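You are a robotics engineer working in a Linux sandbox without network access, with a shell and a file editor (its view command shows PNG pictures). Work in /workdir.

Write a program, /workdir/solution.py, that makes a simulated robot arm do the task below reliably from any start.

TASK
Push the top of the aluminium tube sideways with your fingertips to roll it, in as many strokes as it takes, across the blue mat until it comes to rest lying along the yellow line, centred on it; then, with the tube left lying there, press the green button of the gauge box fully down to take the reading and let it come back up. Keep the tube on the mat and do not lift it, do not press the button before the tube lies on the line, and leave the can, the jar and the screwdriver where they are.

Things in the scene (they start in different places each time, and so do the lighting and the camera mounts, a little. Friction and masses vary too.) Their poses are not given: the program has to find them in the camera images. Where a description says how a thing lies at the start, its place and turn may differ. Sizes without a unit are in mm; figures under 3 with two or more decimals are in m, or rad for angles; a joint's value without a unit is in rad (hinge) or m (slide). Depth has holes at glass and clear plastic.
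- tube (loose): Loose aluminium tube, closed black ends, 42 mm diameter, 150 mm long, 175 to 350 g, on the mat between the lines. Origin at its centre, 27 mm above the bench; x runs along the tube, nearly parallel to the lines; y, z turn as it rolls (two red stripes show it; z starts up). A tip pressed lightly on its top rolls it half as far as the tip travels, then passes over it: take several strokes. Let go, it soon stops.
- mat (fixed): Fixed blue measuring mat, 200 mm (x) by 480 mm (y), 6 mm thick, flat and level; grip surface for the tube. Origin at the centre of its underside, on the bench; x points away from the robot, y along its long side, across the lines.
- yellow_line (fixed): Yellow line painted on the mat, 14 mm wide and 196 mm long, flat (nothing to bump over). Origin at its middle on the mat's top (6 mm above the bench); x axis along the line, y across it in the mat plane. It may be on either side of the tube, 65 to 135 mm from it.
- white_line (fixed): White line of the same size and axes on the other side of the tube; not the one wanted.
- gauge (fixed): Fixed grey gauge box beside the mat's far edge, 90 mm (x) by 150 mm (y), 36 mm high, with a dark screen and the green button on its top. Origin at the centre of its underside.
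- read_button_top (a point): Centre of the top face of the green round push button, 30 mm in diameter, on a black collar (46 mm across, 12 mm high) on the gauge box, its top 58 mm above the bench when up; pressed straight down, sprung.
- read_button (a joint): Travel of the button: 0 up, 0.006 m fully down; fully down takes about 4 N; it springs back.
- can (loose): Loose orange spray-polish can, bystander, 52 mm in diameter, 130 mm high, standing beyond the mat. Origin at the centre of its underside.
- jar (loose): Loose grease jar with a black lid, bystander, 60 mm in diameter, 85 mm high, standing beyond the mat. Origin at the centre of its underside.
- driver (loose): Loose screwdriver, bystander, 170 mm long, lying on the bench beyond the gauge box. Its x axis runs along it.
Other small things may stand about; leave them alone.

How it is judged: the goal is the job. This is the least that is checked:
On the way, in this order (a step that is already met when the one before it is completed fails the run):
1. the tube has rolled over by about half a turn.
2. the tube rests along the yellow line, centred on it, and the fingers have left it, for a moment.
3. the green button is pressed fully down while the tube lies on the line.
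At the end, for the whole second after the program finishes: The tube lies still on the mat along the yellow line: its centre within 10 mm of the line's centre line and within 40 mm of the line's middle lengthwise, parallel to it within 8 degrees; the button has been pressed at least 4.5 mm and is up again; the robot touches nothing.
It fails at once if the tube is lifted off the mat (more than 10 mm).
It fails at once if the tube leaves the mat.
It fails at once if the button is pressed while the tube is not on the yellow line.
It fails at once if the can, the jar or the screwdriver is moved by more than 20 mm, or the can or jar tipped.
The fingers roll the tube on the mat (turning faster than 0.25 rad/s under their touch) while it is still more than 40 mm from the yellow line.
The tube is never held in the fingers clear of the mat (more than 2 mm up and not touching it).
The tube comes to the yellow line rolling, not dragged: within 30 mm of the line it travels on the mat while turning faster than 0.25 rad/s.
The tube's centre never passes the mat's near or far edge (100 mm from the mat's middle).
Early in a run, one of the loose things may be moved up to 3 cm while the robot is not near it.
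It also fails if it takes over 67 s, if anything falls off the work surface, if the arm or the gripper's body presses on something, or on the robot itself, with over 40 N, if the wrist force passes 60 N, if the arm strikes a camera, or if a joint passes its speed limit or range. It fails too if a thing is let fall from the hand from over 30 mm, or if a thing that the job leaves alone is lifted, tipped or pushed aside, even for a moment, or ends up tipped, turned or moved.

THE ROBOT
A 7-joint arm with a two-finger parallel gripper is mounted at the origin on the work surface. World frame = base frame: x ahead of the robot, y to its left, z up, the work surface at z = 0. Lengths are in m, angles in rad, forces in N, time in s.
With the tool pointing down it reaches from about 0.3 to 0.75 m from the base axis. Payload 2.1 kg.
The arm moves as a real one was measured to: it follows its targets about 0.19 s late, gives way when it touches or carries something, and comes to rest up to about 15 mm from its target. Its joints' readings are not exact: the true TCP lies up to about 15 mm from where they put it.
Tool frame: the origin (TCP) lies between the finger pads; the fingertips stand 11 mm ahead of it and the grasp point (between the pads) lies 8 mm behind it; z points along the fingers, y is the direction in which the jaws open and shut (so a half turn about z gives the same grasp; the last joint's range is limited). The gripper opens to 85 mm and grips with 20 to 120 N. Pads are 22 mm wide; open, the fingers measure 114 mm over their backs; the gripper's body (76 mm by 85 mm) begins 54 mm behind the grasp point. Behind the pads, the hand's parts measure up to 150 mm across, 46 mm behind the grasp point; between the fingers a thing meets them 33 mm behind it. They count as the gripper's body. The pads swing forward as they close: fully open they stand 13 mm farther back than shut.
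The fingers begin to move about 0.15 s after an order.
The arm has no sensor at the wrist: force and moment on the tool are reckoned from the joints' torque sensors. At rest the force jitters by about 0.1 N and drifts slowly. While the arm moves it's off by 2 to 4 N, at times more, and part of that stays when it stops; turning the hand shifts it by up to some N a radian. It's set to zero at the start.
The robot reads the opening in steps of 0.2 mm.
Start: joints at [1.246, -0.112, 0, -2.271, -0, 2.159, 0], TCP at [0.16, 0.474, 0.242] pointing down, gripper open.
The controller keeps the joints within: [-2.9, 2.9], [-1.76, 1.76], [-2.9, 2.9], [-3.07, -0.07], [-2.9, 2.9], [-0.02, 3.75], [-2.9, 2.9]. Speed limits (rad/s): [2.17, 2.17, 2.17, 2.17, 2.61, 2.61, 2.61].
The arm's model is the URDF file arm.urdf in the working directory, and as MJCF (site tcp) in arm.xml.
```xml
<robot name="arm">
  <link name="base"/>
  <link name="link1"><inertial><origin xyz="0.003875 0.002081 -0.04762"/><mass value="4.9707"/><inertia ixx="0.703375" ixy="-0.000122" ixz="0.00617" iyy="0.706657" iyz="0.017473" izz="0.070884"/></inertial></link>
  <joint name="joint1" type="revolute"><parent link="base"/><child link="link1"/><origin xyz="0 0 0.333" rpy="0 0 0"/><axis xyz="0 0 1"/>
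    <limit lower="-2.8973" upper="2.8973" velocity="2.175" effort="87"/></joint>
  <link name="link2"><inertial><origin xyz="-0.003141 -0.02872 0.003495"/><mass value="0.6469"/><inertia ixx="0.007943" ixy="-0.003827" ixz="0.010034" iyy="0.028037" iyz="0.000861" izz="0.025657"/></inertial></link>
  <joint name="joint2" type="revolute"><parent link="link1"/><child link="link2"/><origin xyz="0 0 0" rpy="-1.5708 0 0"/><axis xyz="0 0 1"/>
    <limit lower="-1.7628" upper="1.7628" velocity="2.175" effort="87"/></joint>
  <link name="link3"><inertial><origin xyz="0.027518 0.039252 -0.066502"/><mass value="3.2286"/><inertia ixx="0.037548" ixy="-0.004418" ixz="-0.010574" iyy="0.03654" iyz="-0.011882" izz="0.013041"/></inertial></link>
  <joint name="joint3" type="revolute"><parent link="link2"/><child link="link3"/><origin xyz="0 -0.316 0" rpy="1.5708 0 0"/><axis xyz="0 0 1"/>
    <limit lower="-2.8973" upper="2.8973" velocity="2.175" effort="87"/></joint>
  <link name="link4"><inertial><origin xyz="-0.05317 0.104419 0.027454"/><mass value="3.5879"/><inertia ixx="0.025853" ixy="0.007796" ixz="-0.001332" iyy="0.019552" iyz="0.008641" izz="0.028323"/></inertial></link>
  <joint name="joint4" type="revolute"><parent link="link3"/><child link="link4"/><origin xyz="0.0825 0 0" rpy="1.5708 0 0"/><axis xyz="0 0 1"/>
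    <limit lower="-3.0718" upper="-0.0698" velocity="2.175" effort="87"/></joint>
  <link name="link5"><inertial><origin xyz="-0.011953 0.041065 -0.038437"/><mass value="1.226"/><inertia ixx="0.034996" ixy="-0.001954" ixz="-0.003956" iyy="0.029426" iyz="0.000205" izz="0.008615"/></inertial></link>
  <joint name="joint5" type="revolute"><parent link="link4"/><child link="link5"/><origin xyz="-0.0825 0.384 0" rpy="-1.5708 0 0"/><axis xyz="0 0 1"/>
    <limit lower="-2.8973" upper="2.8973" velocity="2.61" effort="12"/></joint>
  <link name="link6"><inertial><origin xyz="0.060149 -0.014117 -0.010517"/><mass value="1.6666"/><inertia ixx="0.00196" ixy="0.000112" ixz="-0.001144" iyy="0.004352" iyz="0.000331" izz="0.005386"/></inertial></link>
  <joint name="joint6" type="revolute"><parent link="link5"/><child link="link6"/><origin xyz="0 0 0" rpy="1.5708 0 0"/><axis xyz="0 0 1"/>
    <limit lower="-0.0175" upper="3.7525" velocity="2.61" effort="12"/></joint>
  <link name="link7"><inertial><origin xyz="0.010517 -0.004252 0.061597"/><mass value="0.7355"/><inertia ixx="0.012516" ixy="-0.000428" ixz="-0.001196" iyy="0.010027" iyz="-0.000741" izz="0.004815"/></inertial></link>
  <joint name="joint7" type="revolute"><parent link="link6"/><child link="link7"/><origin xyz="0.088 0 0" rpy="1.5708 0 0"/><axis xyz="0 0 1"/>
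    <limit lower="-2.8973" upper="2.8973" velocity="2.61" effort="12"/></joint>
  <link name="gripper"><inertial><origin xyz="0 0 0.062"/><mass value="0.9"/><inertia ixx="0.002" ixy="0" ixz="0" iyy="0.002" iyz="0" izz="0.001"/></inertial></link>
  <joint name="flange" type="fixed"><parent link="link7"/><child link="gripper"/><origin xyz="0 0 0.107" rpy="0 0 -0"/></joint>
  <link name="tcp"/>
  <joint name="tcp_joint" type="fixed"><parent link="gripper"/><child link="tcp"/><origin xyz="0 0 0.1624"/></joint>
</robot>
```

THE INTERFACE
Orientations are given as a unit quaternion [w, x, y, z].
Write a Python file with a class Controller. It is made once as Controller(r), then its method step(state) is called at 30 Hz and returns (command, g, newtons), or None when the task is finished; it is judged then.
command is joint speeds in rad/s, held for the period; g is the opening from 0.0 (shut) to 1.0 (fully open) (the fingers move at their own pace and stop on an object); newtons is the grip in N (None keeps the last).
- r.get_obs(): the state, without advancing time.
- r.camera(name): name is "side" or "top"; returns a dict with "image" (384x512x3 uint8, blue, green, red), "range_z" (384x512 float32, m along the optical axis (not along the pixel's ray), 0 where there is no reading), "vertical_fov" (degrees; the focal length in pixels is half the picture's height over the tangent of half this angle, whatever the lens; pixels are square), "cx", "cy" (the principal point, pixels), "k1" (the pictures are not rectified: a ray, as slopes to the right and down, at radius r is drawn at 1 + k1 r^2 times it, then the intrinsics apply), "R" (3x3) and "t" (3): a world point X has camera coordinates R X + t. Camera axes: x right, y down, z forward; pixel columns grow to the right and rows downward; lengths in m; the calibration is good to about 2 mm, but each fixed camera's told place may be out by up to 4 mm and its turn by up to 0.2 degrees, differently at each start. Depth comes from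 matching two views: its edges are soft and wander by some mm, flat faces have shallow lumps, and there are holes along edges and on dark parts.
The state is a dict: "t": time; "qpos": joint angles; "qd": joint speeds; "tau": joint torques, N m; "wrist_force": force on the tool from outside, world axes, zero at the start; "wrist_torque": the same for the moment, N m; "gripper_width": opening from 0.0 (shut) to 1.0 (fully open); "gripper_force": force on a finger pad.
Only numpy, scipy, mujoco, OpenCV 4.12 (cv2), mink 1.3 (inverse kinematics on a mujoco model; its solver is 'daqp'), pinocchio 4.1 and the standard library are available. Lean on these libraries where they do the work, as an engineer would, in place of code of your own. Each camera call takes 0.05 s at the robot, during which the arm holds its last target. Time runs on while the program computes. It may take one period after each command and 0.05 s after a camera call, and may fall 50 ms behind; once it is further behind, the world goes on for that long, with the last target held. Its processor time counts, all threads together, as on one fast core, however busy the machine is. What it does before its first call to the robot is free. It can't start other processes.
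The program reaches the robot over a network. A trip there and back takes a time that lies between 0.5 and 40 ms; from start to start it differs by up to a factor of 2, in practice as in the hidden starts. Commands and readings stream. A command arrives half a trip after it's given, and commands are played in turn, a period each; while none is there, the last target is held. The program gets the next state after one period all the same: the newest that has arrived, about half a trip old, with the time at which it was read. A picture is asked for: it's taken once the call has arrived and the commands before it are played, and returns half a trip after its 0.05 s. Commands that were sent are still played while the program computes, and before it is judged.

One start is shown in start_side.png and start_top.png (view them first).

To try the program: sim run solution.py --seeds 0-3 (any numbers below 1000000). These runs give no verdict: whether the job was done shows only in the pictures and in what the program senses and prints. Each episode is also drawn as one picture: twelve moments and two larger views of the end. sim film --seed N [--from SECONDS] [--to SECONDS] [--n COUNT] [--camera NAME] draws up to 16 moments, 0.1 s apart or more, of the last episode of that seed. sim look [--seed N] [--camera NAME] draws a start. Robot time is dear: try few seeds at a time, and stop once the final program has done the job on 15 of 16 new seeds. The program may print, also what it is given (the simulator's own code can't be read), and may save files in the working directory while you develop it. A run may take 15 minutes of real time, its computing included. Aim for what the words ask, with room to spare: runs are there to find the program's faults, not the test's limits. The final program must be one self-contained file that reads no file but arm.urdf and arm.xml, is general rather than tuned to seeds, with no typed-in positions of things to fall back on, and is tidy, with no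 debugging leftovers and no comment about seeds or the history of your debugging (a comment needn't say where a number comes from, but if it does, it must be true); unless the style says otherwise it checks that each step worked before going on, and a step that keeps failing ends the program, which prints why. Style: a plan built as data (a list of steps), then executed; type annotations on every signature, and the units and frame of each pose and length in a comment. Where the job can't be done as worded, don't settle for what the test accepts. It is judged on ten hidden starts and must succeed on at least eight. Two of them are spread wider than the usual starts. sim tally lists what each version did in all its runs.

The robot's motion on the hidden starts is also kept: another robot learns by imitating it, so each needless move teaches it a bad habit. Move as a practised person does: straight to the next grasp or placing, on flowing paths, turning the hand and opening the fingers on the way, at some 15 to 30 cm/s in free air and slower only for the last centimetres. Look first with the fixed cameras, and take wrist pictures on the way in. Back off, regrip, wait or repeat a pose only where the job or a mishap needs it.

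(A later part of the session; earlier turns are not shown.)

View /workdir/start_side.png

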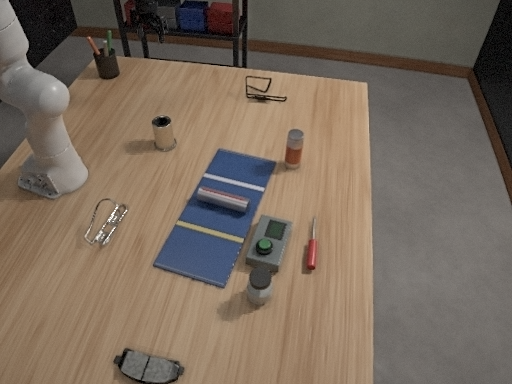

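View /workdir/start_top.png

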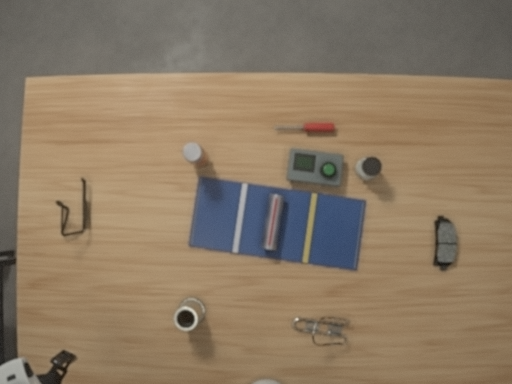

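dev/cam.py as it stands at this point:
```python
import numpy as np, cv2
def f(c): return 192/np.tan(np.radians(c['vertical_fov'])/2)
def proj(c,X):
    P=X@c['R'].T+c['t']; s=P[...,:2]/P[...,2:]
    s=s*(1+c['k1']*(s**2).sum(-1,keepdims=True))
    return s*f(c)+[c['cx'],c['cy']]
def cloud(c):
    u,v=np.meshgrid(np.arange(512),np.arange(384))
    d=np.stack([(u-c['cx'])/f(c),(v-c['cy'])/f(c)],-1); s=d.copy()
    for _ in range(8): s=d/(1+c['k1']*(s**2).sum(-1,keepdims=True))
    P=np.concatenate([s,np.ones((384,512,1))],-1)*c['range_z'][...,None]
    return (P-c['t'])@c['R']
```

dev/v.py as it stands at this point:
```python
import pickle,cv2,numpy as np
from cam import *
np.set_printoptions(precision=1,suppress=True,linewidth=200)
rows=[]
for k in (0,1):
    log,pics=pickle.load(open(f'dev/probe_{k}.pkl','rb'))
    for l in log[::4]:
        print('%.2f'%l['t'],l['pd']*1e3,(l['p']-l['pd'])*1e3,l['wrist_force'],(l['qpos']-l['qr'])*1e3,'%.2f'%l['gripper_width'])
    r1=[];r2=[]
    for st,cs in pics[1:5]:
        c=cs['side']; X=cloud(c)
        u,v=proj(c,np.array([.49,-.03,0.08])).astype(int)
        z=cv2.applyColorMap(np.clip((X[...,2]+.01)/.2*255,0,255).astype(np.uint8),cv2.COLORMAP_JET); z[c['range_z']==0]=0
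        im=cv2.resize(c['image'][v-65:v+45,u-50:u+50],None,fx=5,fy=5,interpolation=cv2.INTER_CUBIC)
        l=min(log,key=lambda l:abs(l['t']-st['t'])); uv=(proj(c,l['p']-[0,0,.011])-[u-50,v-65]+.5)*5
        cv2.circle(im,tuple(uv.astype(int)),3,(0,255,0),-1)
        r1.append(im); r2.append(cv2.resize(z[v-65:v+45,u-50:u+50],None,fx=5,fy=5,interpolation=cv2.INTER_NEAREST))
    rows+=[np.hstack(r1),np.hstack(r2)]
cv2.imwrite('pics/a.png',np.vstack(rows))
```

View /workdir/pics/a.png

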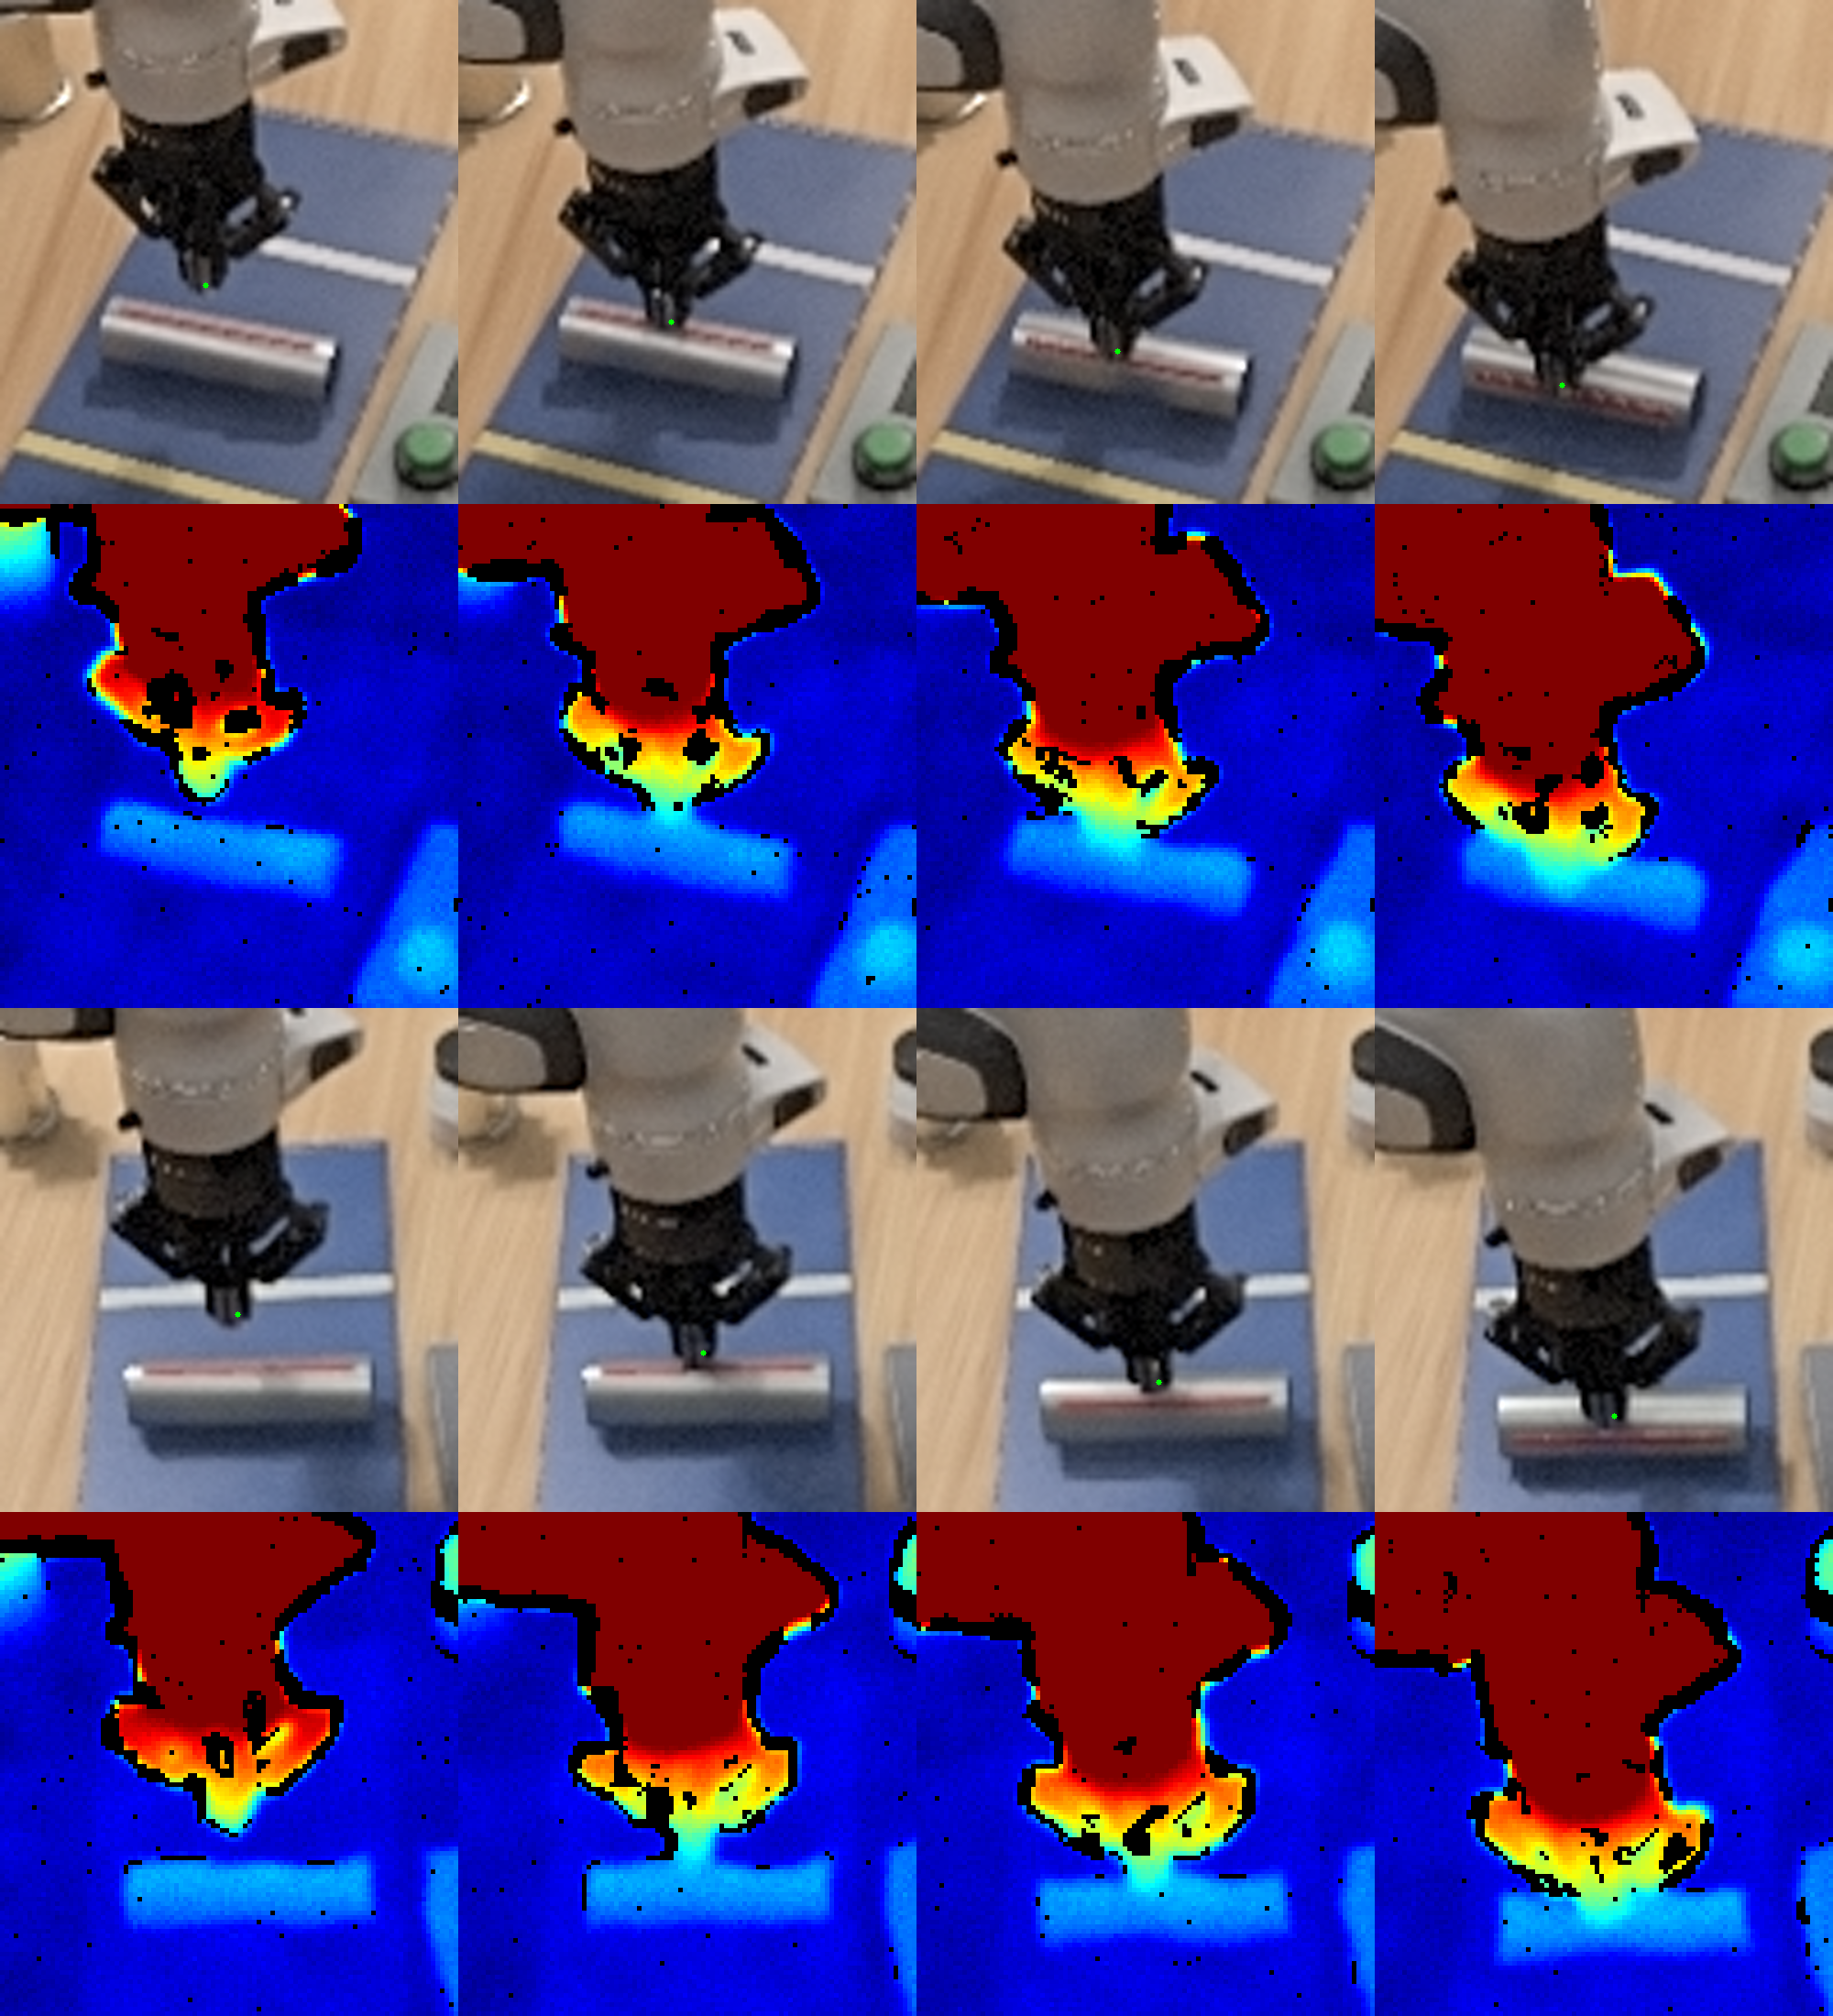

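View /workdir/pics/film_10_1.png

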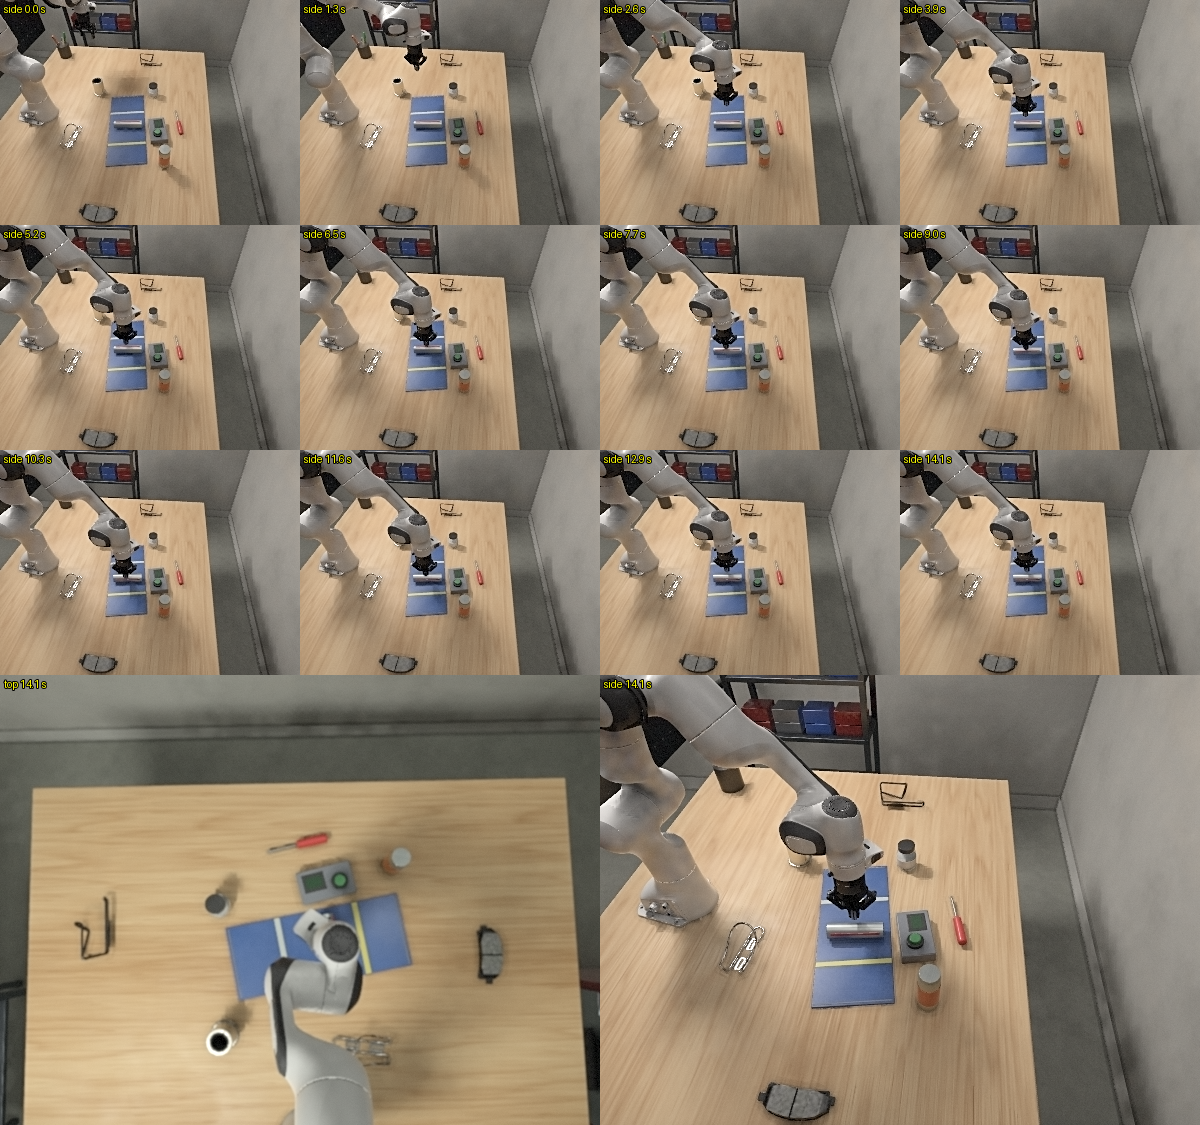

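```bash
cd /workdir; cat > dev/v.py <<'E'
import pickle,cv2,numpy as np,mujoco
from cam import *
from scipy.optimize import least_squares
np.set_printoptions(precision=1,suppress=True,linewidth=200)
m=mujoco.MjModel.from_xml_path('arm.xml');d=mujoco.MjData(m)
im=np.full((900,1600,3),255,np.uint8)
for k in (0,1):
    log,pics=pickle.load(open(f'dev/probe_{k}.pkl','rb'))
    for j,(st,cs) in enumerate(pics[1:]):
        d.qpos[:]=st['qpos'];mujoco.mj_kinematics(m,d);p=d.site_xpos[0];R=d.site_xmat[0].reshape(3,3)
        c=cs['side'];X=cloud(c)[c['range_z']>0];L=(X-p)@R
        L=L[(np.hypot(L[:,0],L[:,1])<.09)&(L[:,2]>-.27)&(L[:,2]<0)]
        out=[]
        for z0,z1 in((.09,.12),(.12,.15),(.165,.19),(.19,.215)):
            Q=L[(-L[:,2]>z0)&(-L[:,2]<z1)&(abs(L[:,1])<.03),:2]
            r=least_squares(lambda x:np.hypot(*(Q-x[:2]).T)-x[2],[0,0,.04],loss='soft_l1',f_scale=.002)
            r2=least_squares(lambda x:np.hypot(*(Q-x[:2]).T)-.04,[0,0],loss='soft_l1',f_scale=.002)
            out.append(f'{r.x*1e3} {r2.x*1e3} {len(Q)}')
        print(k,j,*out,sep=' | ')
        if j in(0,4):
            Q=L[abs(L[:,1])<.012]
            for x,y,z in Q: cv2.circle(im,(int(300+(k*2+j//4)*400+x*3000),int(880+z*3000)),1,(0,0,0),-1)
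for z in range(0,280,20): cv2.line(im,(0,880-z*3),(1600,880-z*3),(200,200,255));cv2.putText(im,str(z),(0,880-z*3),0,.5,(0,0,0))
for i in range(4): cv2.line(im,(300+i*400,0),(300+i*400,900),(255,0,0))
cv2.imwrite('pics/a.png',im)
def fit(c,P0):
    X=cloud(c);ok=c['range_z']>0;r=np.hypot(*(X[...,:2]-P0).transpose(2,0,1))
    b=c['image'].astype(float);blue=b[...,0]>b[...,2]+8
    dz=np.median(X[...,2][ok&(r<.15)&blue])-.006
    X=X-[0,0,dz]; C=-c['R'].T@c['t']-[0,0,dz]
    P=X[ok&(X[...,2]>.03)&(X[...,2]<.06)&(r<.085)]
    ce=P[:,:2].mean(0);a=np.linalg.svd(P[:,:2]-ce,full_matrices=False)[2][0];a*=np.sign(a[0]);y0=np.arctan2(a[1],a[0])
    P=P[abs((P[:,:2]-ce)@a)<.062]
    n=np.array([-a[1],a[0]])
    def res(x): return np.hypot((P[:,:2]-ce)@[-np.sin(x[1]),np.cos(x[1])]-x[0],P[:,2]-.027)-.021
    x=least_squares(res,[0,y0],loss='soft_l1',f_scale=.002).x
    D=cloud(dict(c,range_z=np.ones((384,512))))-(C+[0,0,dz]);S=C+D*((.048-C[2])/D[...,2])[...,None]
    red=(b[...,2]-b[...,1])/(b[...,2]+b[...,1]);u=(S[...,:2]-ce)@a;v=(S[...,:2]-ce)@n
    mk=(abs(u)<.05)&(abs(v-x[0])<.014);w=np.clip(red[mk]-.04,0,1);pf=np.polyfit(u[mk],v[mk],1,w=w)
    return f'dz {dz*1e3:.1f} mean {ce*1e3} pca-stripe {-pf[1]*1e3:.1f} fit-stripe {(x[0]-pf[1])*1e3:.1f} yaw pca {-np.degrees(pf[0]):.1f} fit {np.degrees(x[1]-y0-pf[0]):.1f}'
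for k in range(8):
    dd=pickle.load(open(f'dev/grab_{k}.pkl','rb'));c=dd['cams'][0]['top'];X=cloud(c);b=c['image'].astype(int)
    blue=((b[...,0]>b[...,2]+25)).astype(np.uint8)
    hull=np.zeros_like(blue); cv2.fillConvexPoly(hull,cv2.convexHull(cv2.findNonZero(cv2.erode(blue,np.ones((5,5))))),1)
    P0=X[(hull>0)&(X[...,2]>.028)&(X[...,2]<.06)][:,:2].mean(0)
    for n in('top','side'):
        for i in(0,1): print(k,n,fit(dd['cams'][i][n],P0))
E
python3 dev/v.py
```

View /workdir/pics/a.png

```text
0 | 0 | [-0.9 -2.1 29.8] [13.  -4.4] 54 | [-1.6  0.3 33.1] [ 5.7 -1.6] 171 | [17.8  0.6 57.6] [-0.6  1.8] 143 | [ 5.9  1.9 47.2] [-1.9  2.3] 178
0 | 1 | [ 4.9  1.8 31.8] [13.6 -1.3] 71 | [-2.9  1.8 30.5] [ 7.4 -0.8] 139 | [17.2 -2.5 57.2] [-0.8 -0.1] 134 | [10.5 -3.2 51. ] [-0.9 -1. ] 176
0 | 2 | [ 6.7 -3.9 33. ] [15.2 -5.6] 80 | [ 3.9  0.6 35.1] [9.3 0. ] 140 | [17.   3.  56.7] [-0.5  3.5] 130 | [ 7.3  2.6 47.1] [-0.2  2.8] 168
0 | 3 | [ 5.8 -0.6 33.5] [13.5 -1.6] 68 | [ 2.   0.1 34.5] [ 7.9 -1.2] 137 | [24.2 -5.  62.9] [ 0.4 -1.7] 136 | [13.1  1.6 52.6] [-0.3  2.4] 178
0 | 4 | [11.6 -7.  38.6] [13.1 -7.7] 74 | [ 1.5 -1.8 33.4] [ 8.2 -4.1] 159 | [19.8  1.3 58.7] [0.4 2.6] 142 | [ 6.9  0.8 47.9] [-1.5  1.5] 165
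0 | 5 | [ 5.2 -0.7 32.1] [13.1 -5.4] 51 | [ 0.6 -0.2 33.6] [ 7.5 -2. ] 134 | [16.  -2.7 56.8] [-1.6 -0.2] 138 | [ 6.9  0.4 48.7] [-2.5  1.3] 181
1 | 0 | [ 4.8 -2.1 36.1] [ 9.6 -4.5] 83 | [-8.9  2.  32. ] [0.1 1.9] 200 | [-0.2 -1.1 46.5] [-7.3 -1. ] 159 | [-3.7  2.6 44.6] [-8.7  2.3] 213
1 | 1 | [13.  -4.9 39.9] [13.1 -5. ] 90 | [-4.3 -1.9 35.7] [ 0.4 -2.6] 149 | [-3.1  2.8 45.1] [-8.5  2.8] 161 | [-5.6  1.8 43. ] [-8.9  1.7] 192
1 | 2 | [ 4.2 -1.7 35.9] [ 8.6 -3.2] 98 | [ 1.7 -3.  39.6] [ 2.2 -3. ] 184 | [14.5 -4.7 61.7] [-8.3 -3.1] 141 | [15.6  0.4 63.7] [-9.4  0.9] 203
1 | 3 | [ 8.9 -0.5 38.9] [10.1 -0.9] 75 | [-6.8  1.3 33.6] [0.4 1.3] 182 | [-5.2 -3.1 40.9] [-6.1 -3. ] 144 | [-6.9 -3.1 42.3] [-9.4 -2.8] 193
1 | 4 | [ 4.2 -0.4 37.6] [ 6.9 -1. ] 74 | [-0.8 -1.9 38.2] [ 1.2 -2.3] 201 | [ 7.5 -5.7 53.9] [-7.2 -4. ] 151 | [10.   0.2 56.6] [-82.    2.1] 219
1 | 5 | [ 8.9 -2.2 38.1] [11.1 -2.5] 86 | [-4.4 -0.5 34.8] [ 1.5 -1.1] 159 | [-8.7  4.3 39.4] [-8.   4.3] 155 | [-5.6 -0.  42.5] [-8.4  0. ] 217
0 top dz 2.8 mean [453.9 -24.5] pca-stripe 1.6 fit-stripe 0.9 yaw pca 1.4 fit -0.1
0 top dz 3.0 mean [455.4 -24.4] pca-stripe 2.0 fit-stripe 1.7 yaw pca 0.6 fit 0.3
0 side dz 1.5 mean [455.2 -32.5] pca-stripe -4.5 fit-stripe 3.6 yaw pca 0.1 fit -0.3
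0 side dz 0.9 mean [455.7 -33.1] pca-stripe -5.5 fit-stripe 2.6 yaw pca -0.2 fit -0.5
1 top dz 8.3 mean [517.9 -79. ] pca-stripe 1.8 fit-stripe -0.4 yaw pca -0.4 fit -1.8
1 top dz 8.1 mean [516.9 -78.6] pca-stripe 2.3 fit-stripe -0.0 yaw pca -0.4 fit -1.4
1 side dz -0.5 mean [520.8 -85.6] pca-stripe -6.3 fit-stripe 1.8 yaw pca -0.5 fit -0.5
1 side dz -1.0 mean [522.3 -85.3] pca-stripe -6.4 fit-stripe 1.2 yaw pca 0.8 fit 0.2
2 top dz -0.4 mean [495.5 -37.9] pca-stripe 2.7 fit-stripe 2.6 yaw pca -1.9 fit -2.7
2 top dz -0.6 mean [495.7 -38. ] pca-stripe 2.5 fit-stripe 3.3 yaw pca -1.1 fit -2.4
2 side dz 2.8 mean [500.4 -57.4] pca-stripe -6.8 fit-stripe 1.0 yaw pca -1.2 fit -1.1
2 side dz 3.0 mean [502.2 -56.4] pca-stripe -5.9 fit-stripe 2.1 yaw pca -1.9 fit -2.1
3 top dz 5.0 mean [518.5 -52.8] pca-stripe 0.0 fit-stripe -2.0 yaw pca -0.3 fit -0.8
3 top dz 4.8 mean [518.1 -52.6] pca-stripe 0.1 fit-stripe -1.6 yaw pca -0.6 fit -0.8
3 side dz -1.9 mean [519.5 -58.5] pca-stripe -6.4 fit-stripe 0.5 yaw pca -0.5 fit 0.8
3 side dz -1.6 mean [519.4 -57.6] pca-stripe -5.3 fit-stripe 2.0 yaw pca 0.2 fit 1.1
4 top dz 2.8 mean [477.7 -26.3] pca-stripe 1.9 fit-stripe 0.9 yaw pca 0.3 fit 0.4
4 top dz 3.0 mean [475.6 -24.6] pca-stripe 3.3 fit-stripe 2.5 yaw pca -1.5 fit 0.8
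4 side dz -2.6 mean [479.3 -29.9] pca-stripe -4.9 fit-stripe 1.8 yaw pca -0.3 fit -1.3
4 side dz -2.2 mean [478.3 -29.8] pca-stripe -4.5 fit-stripe 2.5 yaw pca -1.1 fit -2.3
5 top dz -3.1 mean [484.6 130.4] pca-stripe 2.0 fit-stripe 3.8 yaw pca 2.3 fit 2.5
5 top dz -2.9 mean [484.4 129.5] pca-stripe 1.2 fit-stripe 1.9 yaw pca 1.4 fit 2.9
5 side dz 4.5 mean [487.6 118.7] pca-stripe -5.8 fit-stripe 1.7 yaw pca 1.7 fit -0.5
5 side dz 4.4 mean [488.1 118.4] pca-stripe -3.2 fit-stripe 4.6 yaw pca 6.6 fit 7.3
6 top dz 1.9 mean [520.1  98.5] pca-stripe -0.8 fit-stripe 0.2 yaw pca 0.8 fit 0.9
6 top dz 2.0 mean [518.6  97.9] pca-stripe -1.4 fit-stripe 0.7 yaw pca 2.0 fit 2.7
6 side dz 2.2 mean [528.1  93.4] pca-stripe -5.9 fit-stripe 2.4 yaw pca 2.4 fit 0.9
6 side dz 2.1 mean [529.7  93.8] pca-stripe -5.6 fit-stripe 2.3 yaw pca 3.3 fit 1.8
7 top dz 2.4 mean [431.9  22.8] pca-stripe 0.4 fit-stripe 0.3 yaw pca -0.4 fit 0.1
7 top dz 2.2 mean [431.9  23. ] pca-stripe 0.7 fit-stripe 1.0 yaw pca -0.1 fit 0.4
7 side dz -1.0 mean [431.4  21.1] pca-stripe -5.7 fit-stripe 2.1 yaw pca -0.2 fit -0.4
7 side dz -0.6 mean [429.3  20.8] pca-stripe -5.8 fit-stripe 2.3 yaw pca -0.1 fit -0.4
/workdir/dev/v.py:38: RuntimeWarning: invalid value encountered in divide
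  red=(b[...,2]-b[...,1])/(b[...,2]+b[...,1]);u=(S[...,:2]-ce)@a;v=(S[...,:2]-ce)@n
/workdir/dev/v.py:39: RankWarning: Polyfit may be poorly conditioned
  mk=(abs(u)<.05)&(abs(v-x[0])<.014);w=np.clip(red[mk]-.04,0,1);pf=np.polyfit(u[mk],v[mk],1,w=w)
/workdir/dev/v.py:39: RankWarning: Polyfit may be poorly conditioned
  mk=(abs(u)<.05)&(abs(v-x[0])<.014);w=np.clip(red[mk]-.04,0,1);pf=np.polyfit(u[mk],v[mk],1,w=w)
/workdir/dev/v.py:39: RankWarning: Polyfit may be poorly conditioned
  mk=(abs(u)<.05)&(abs(v-x[0])<.014);w=np.clip(red[mk]-.04,0,1);pf=np.polyfit(u[mk],v[mk],1,w=w)
```

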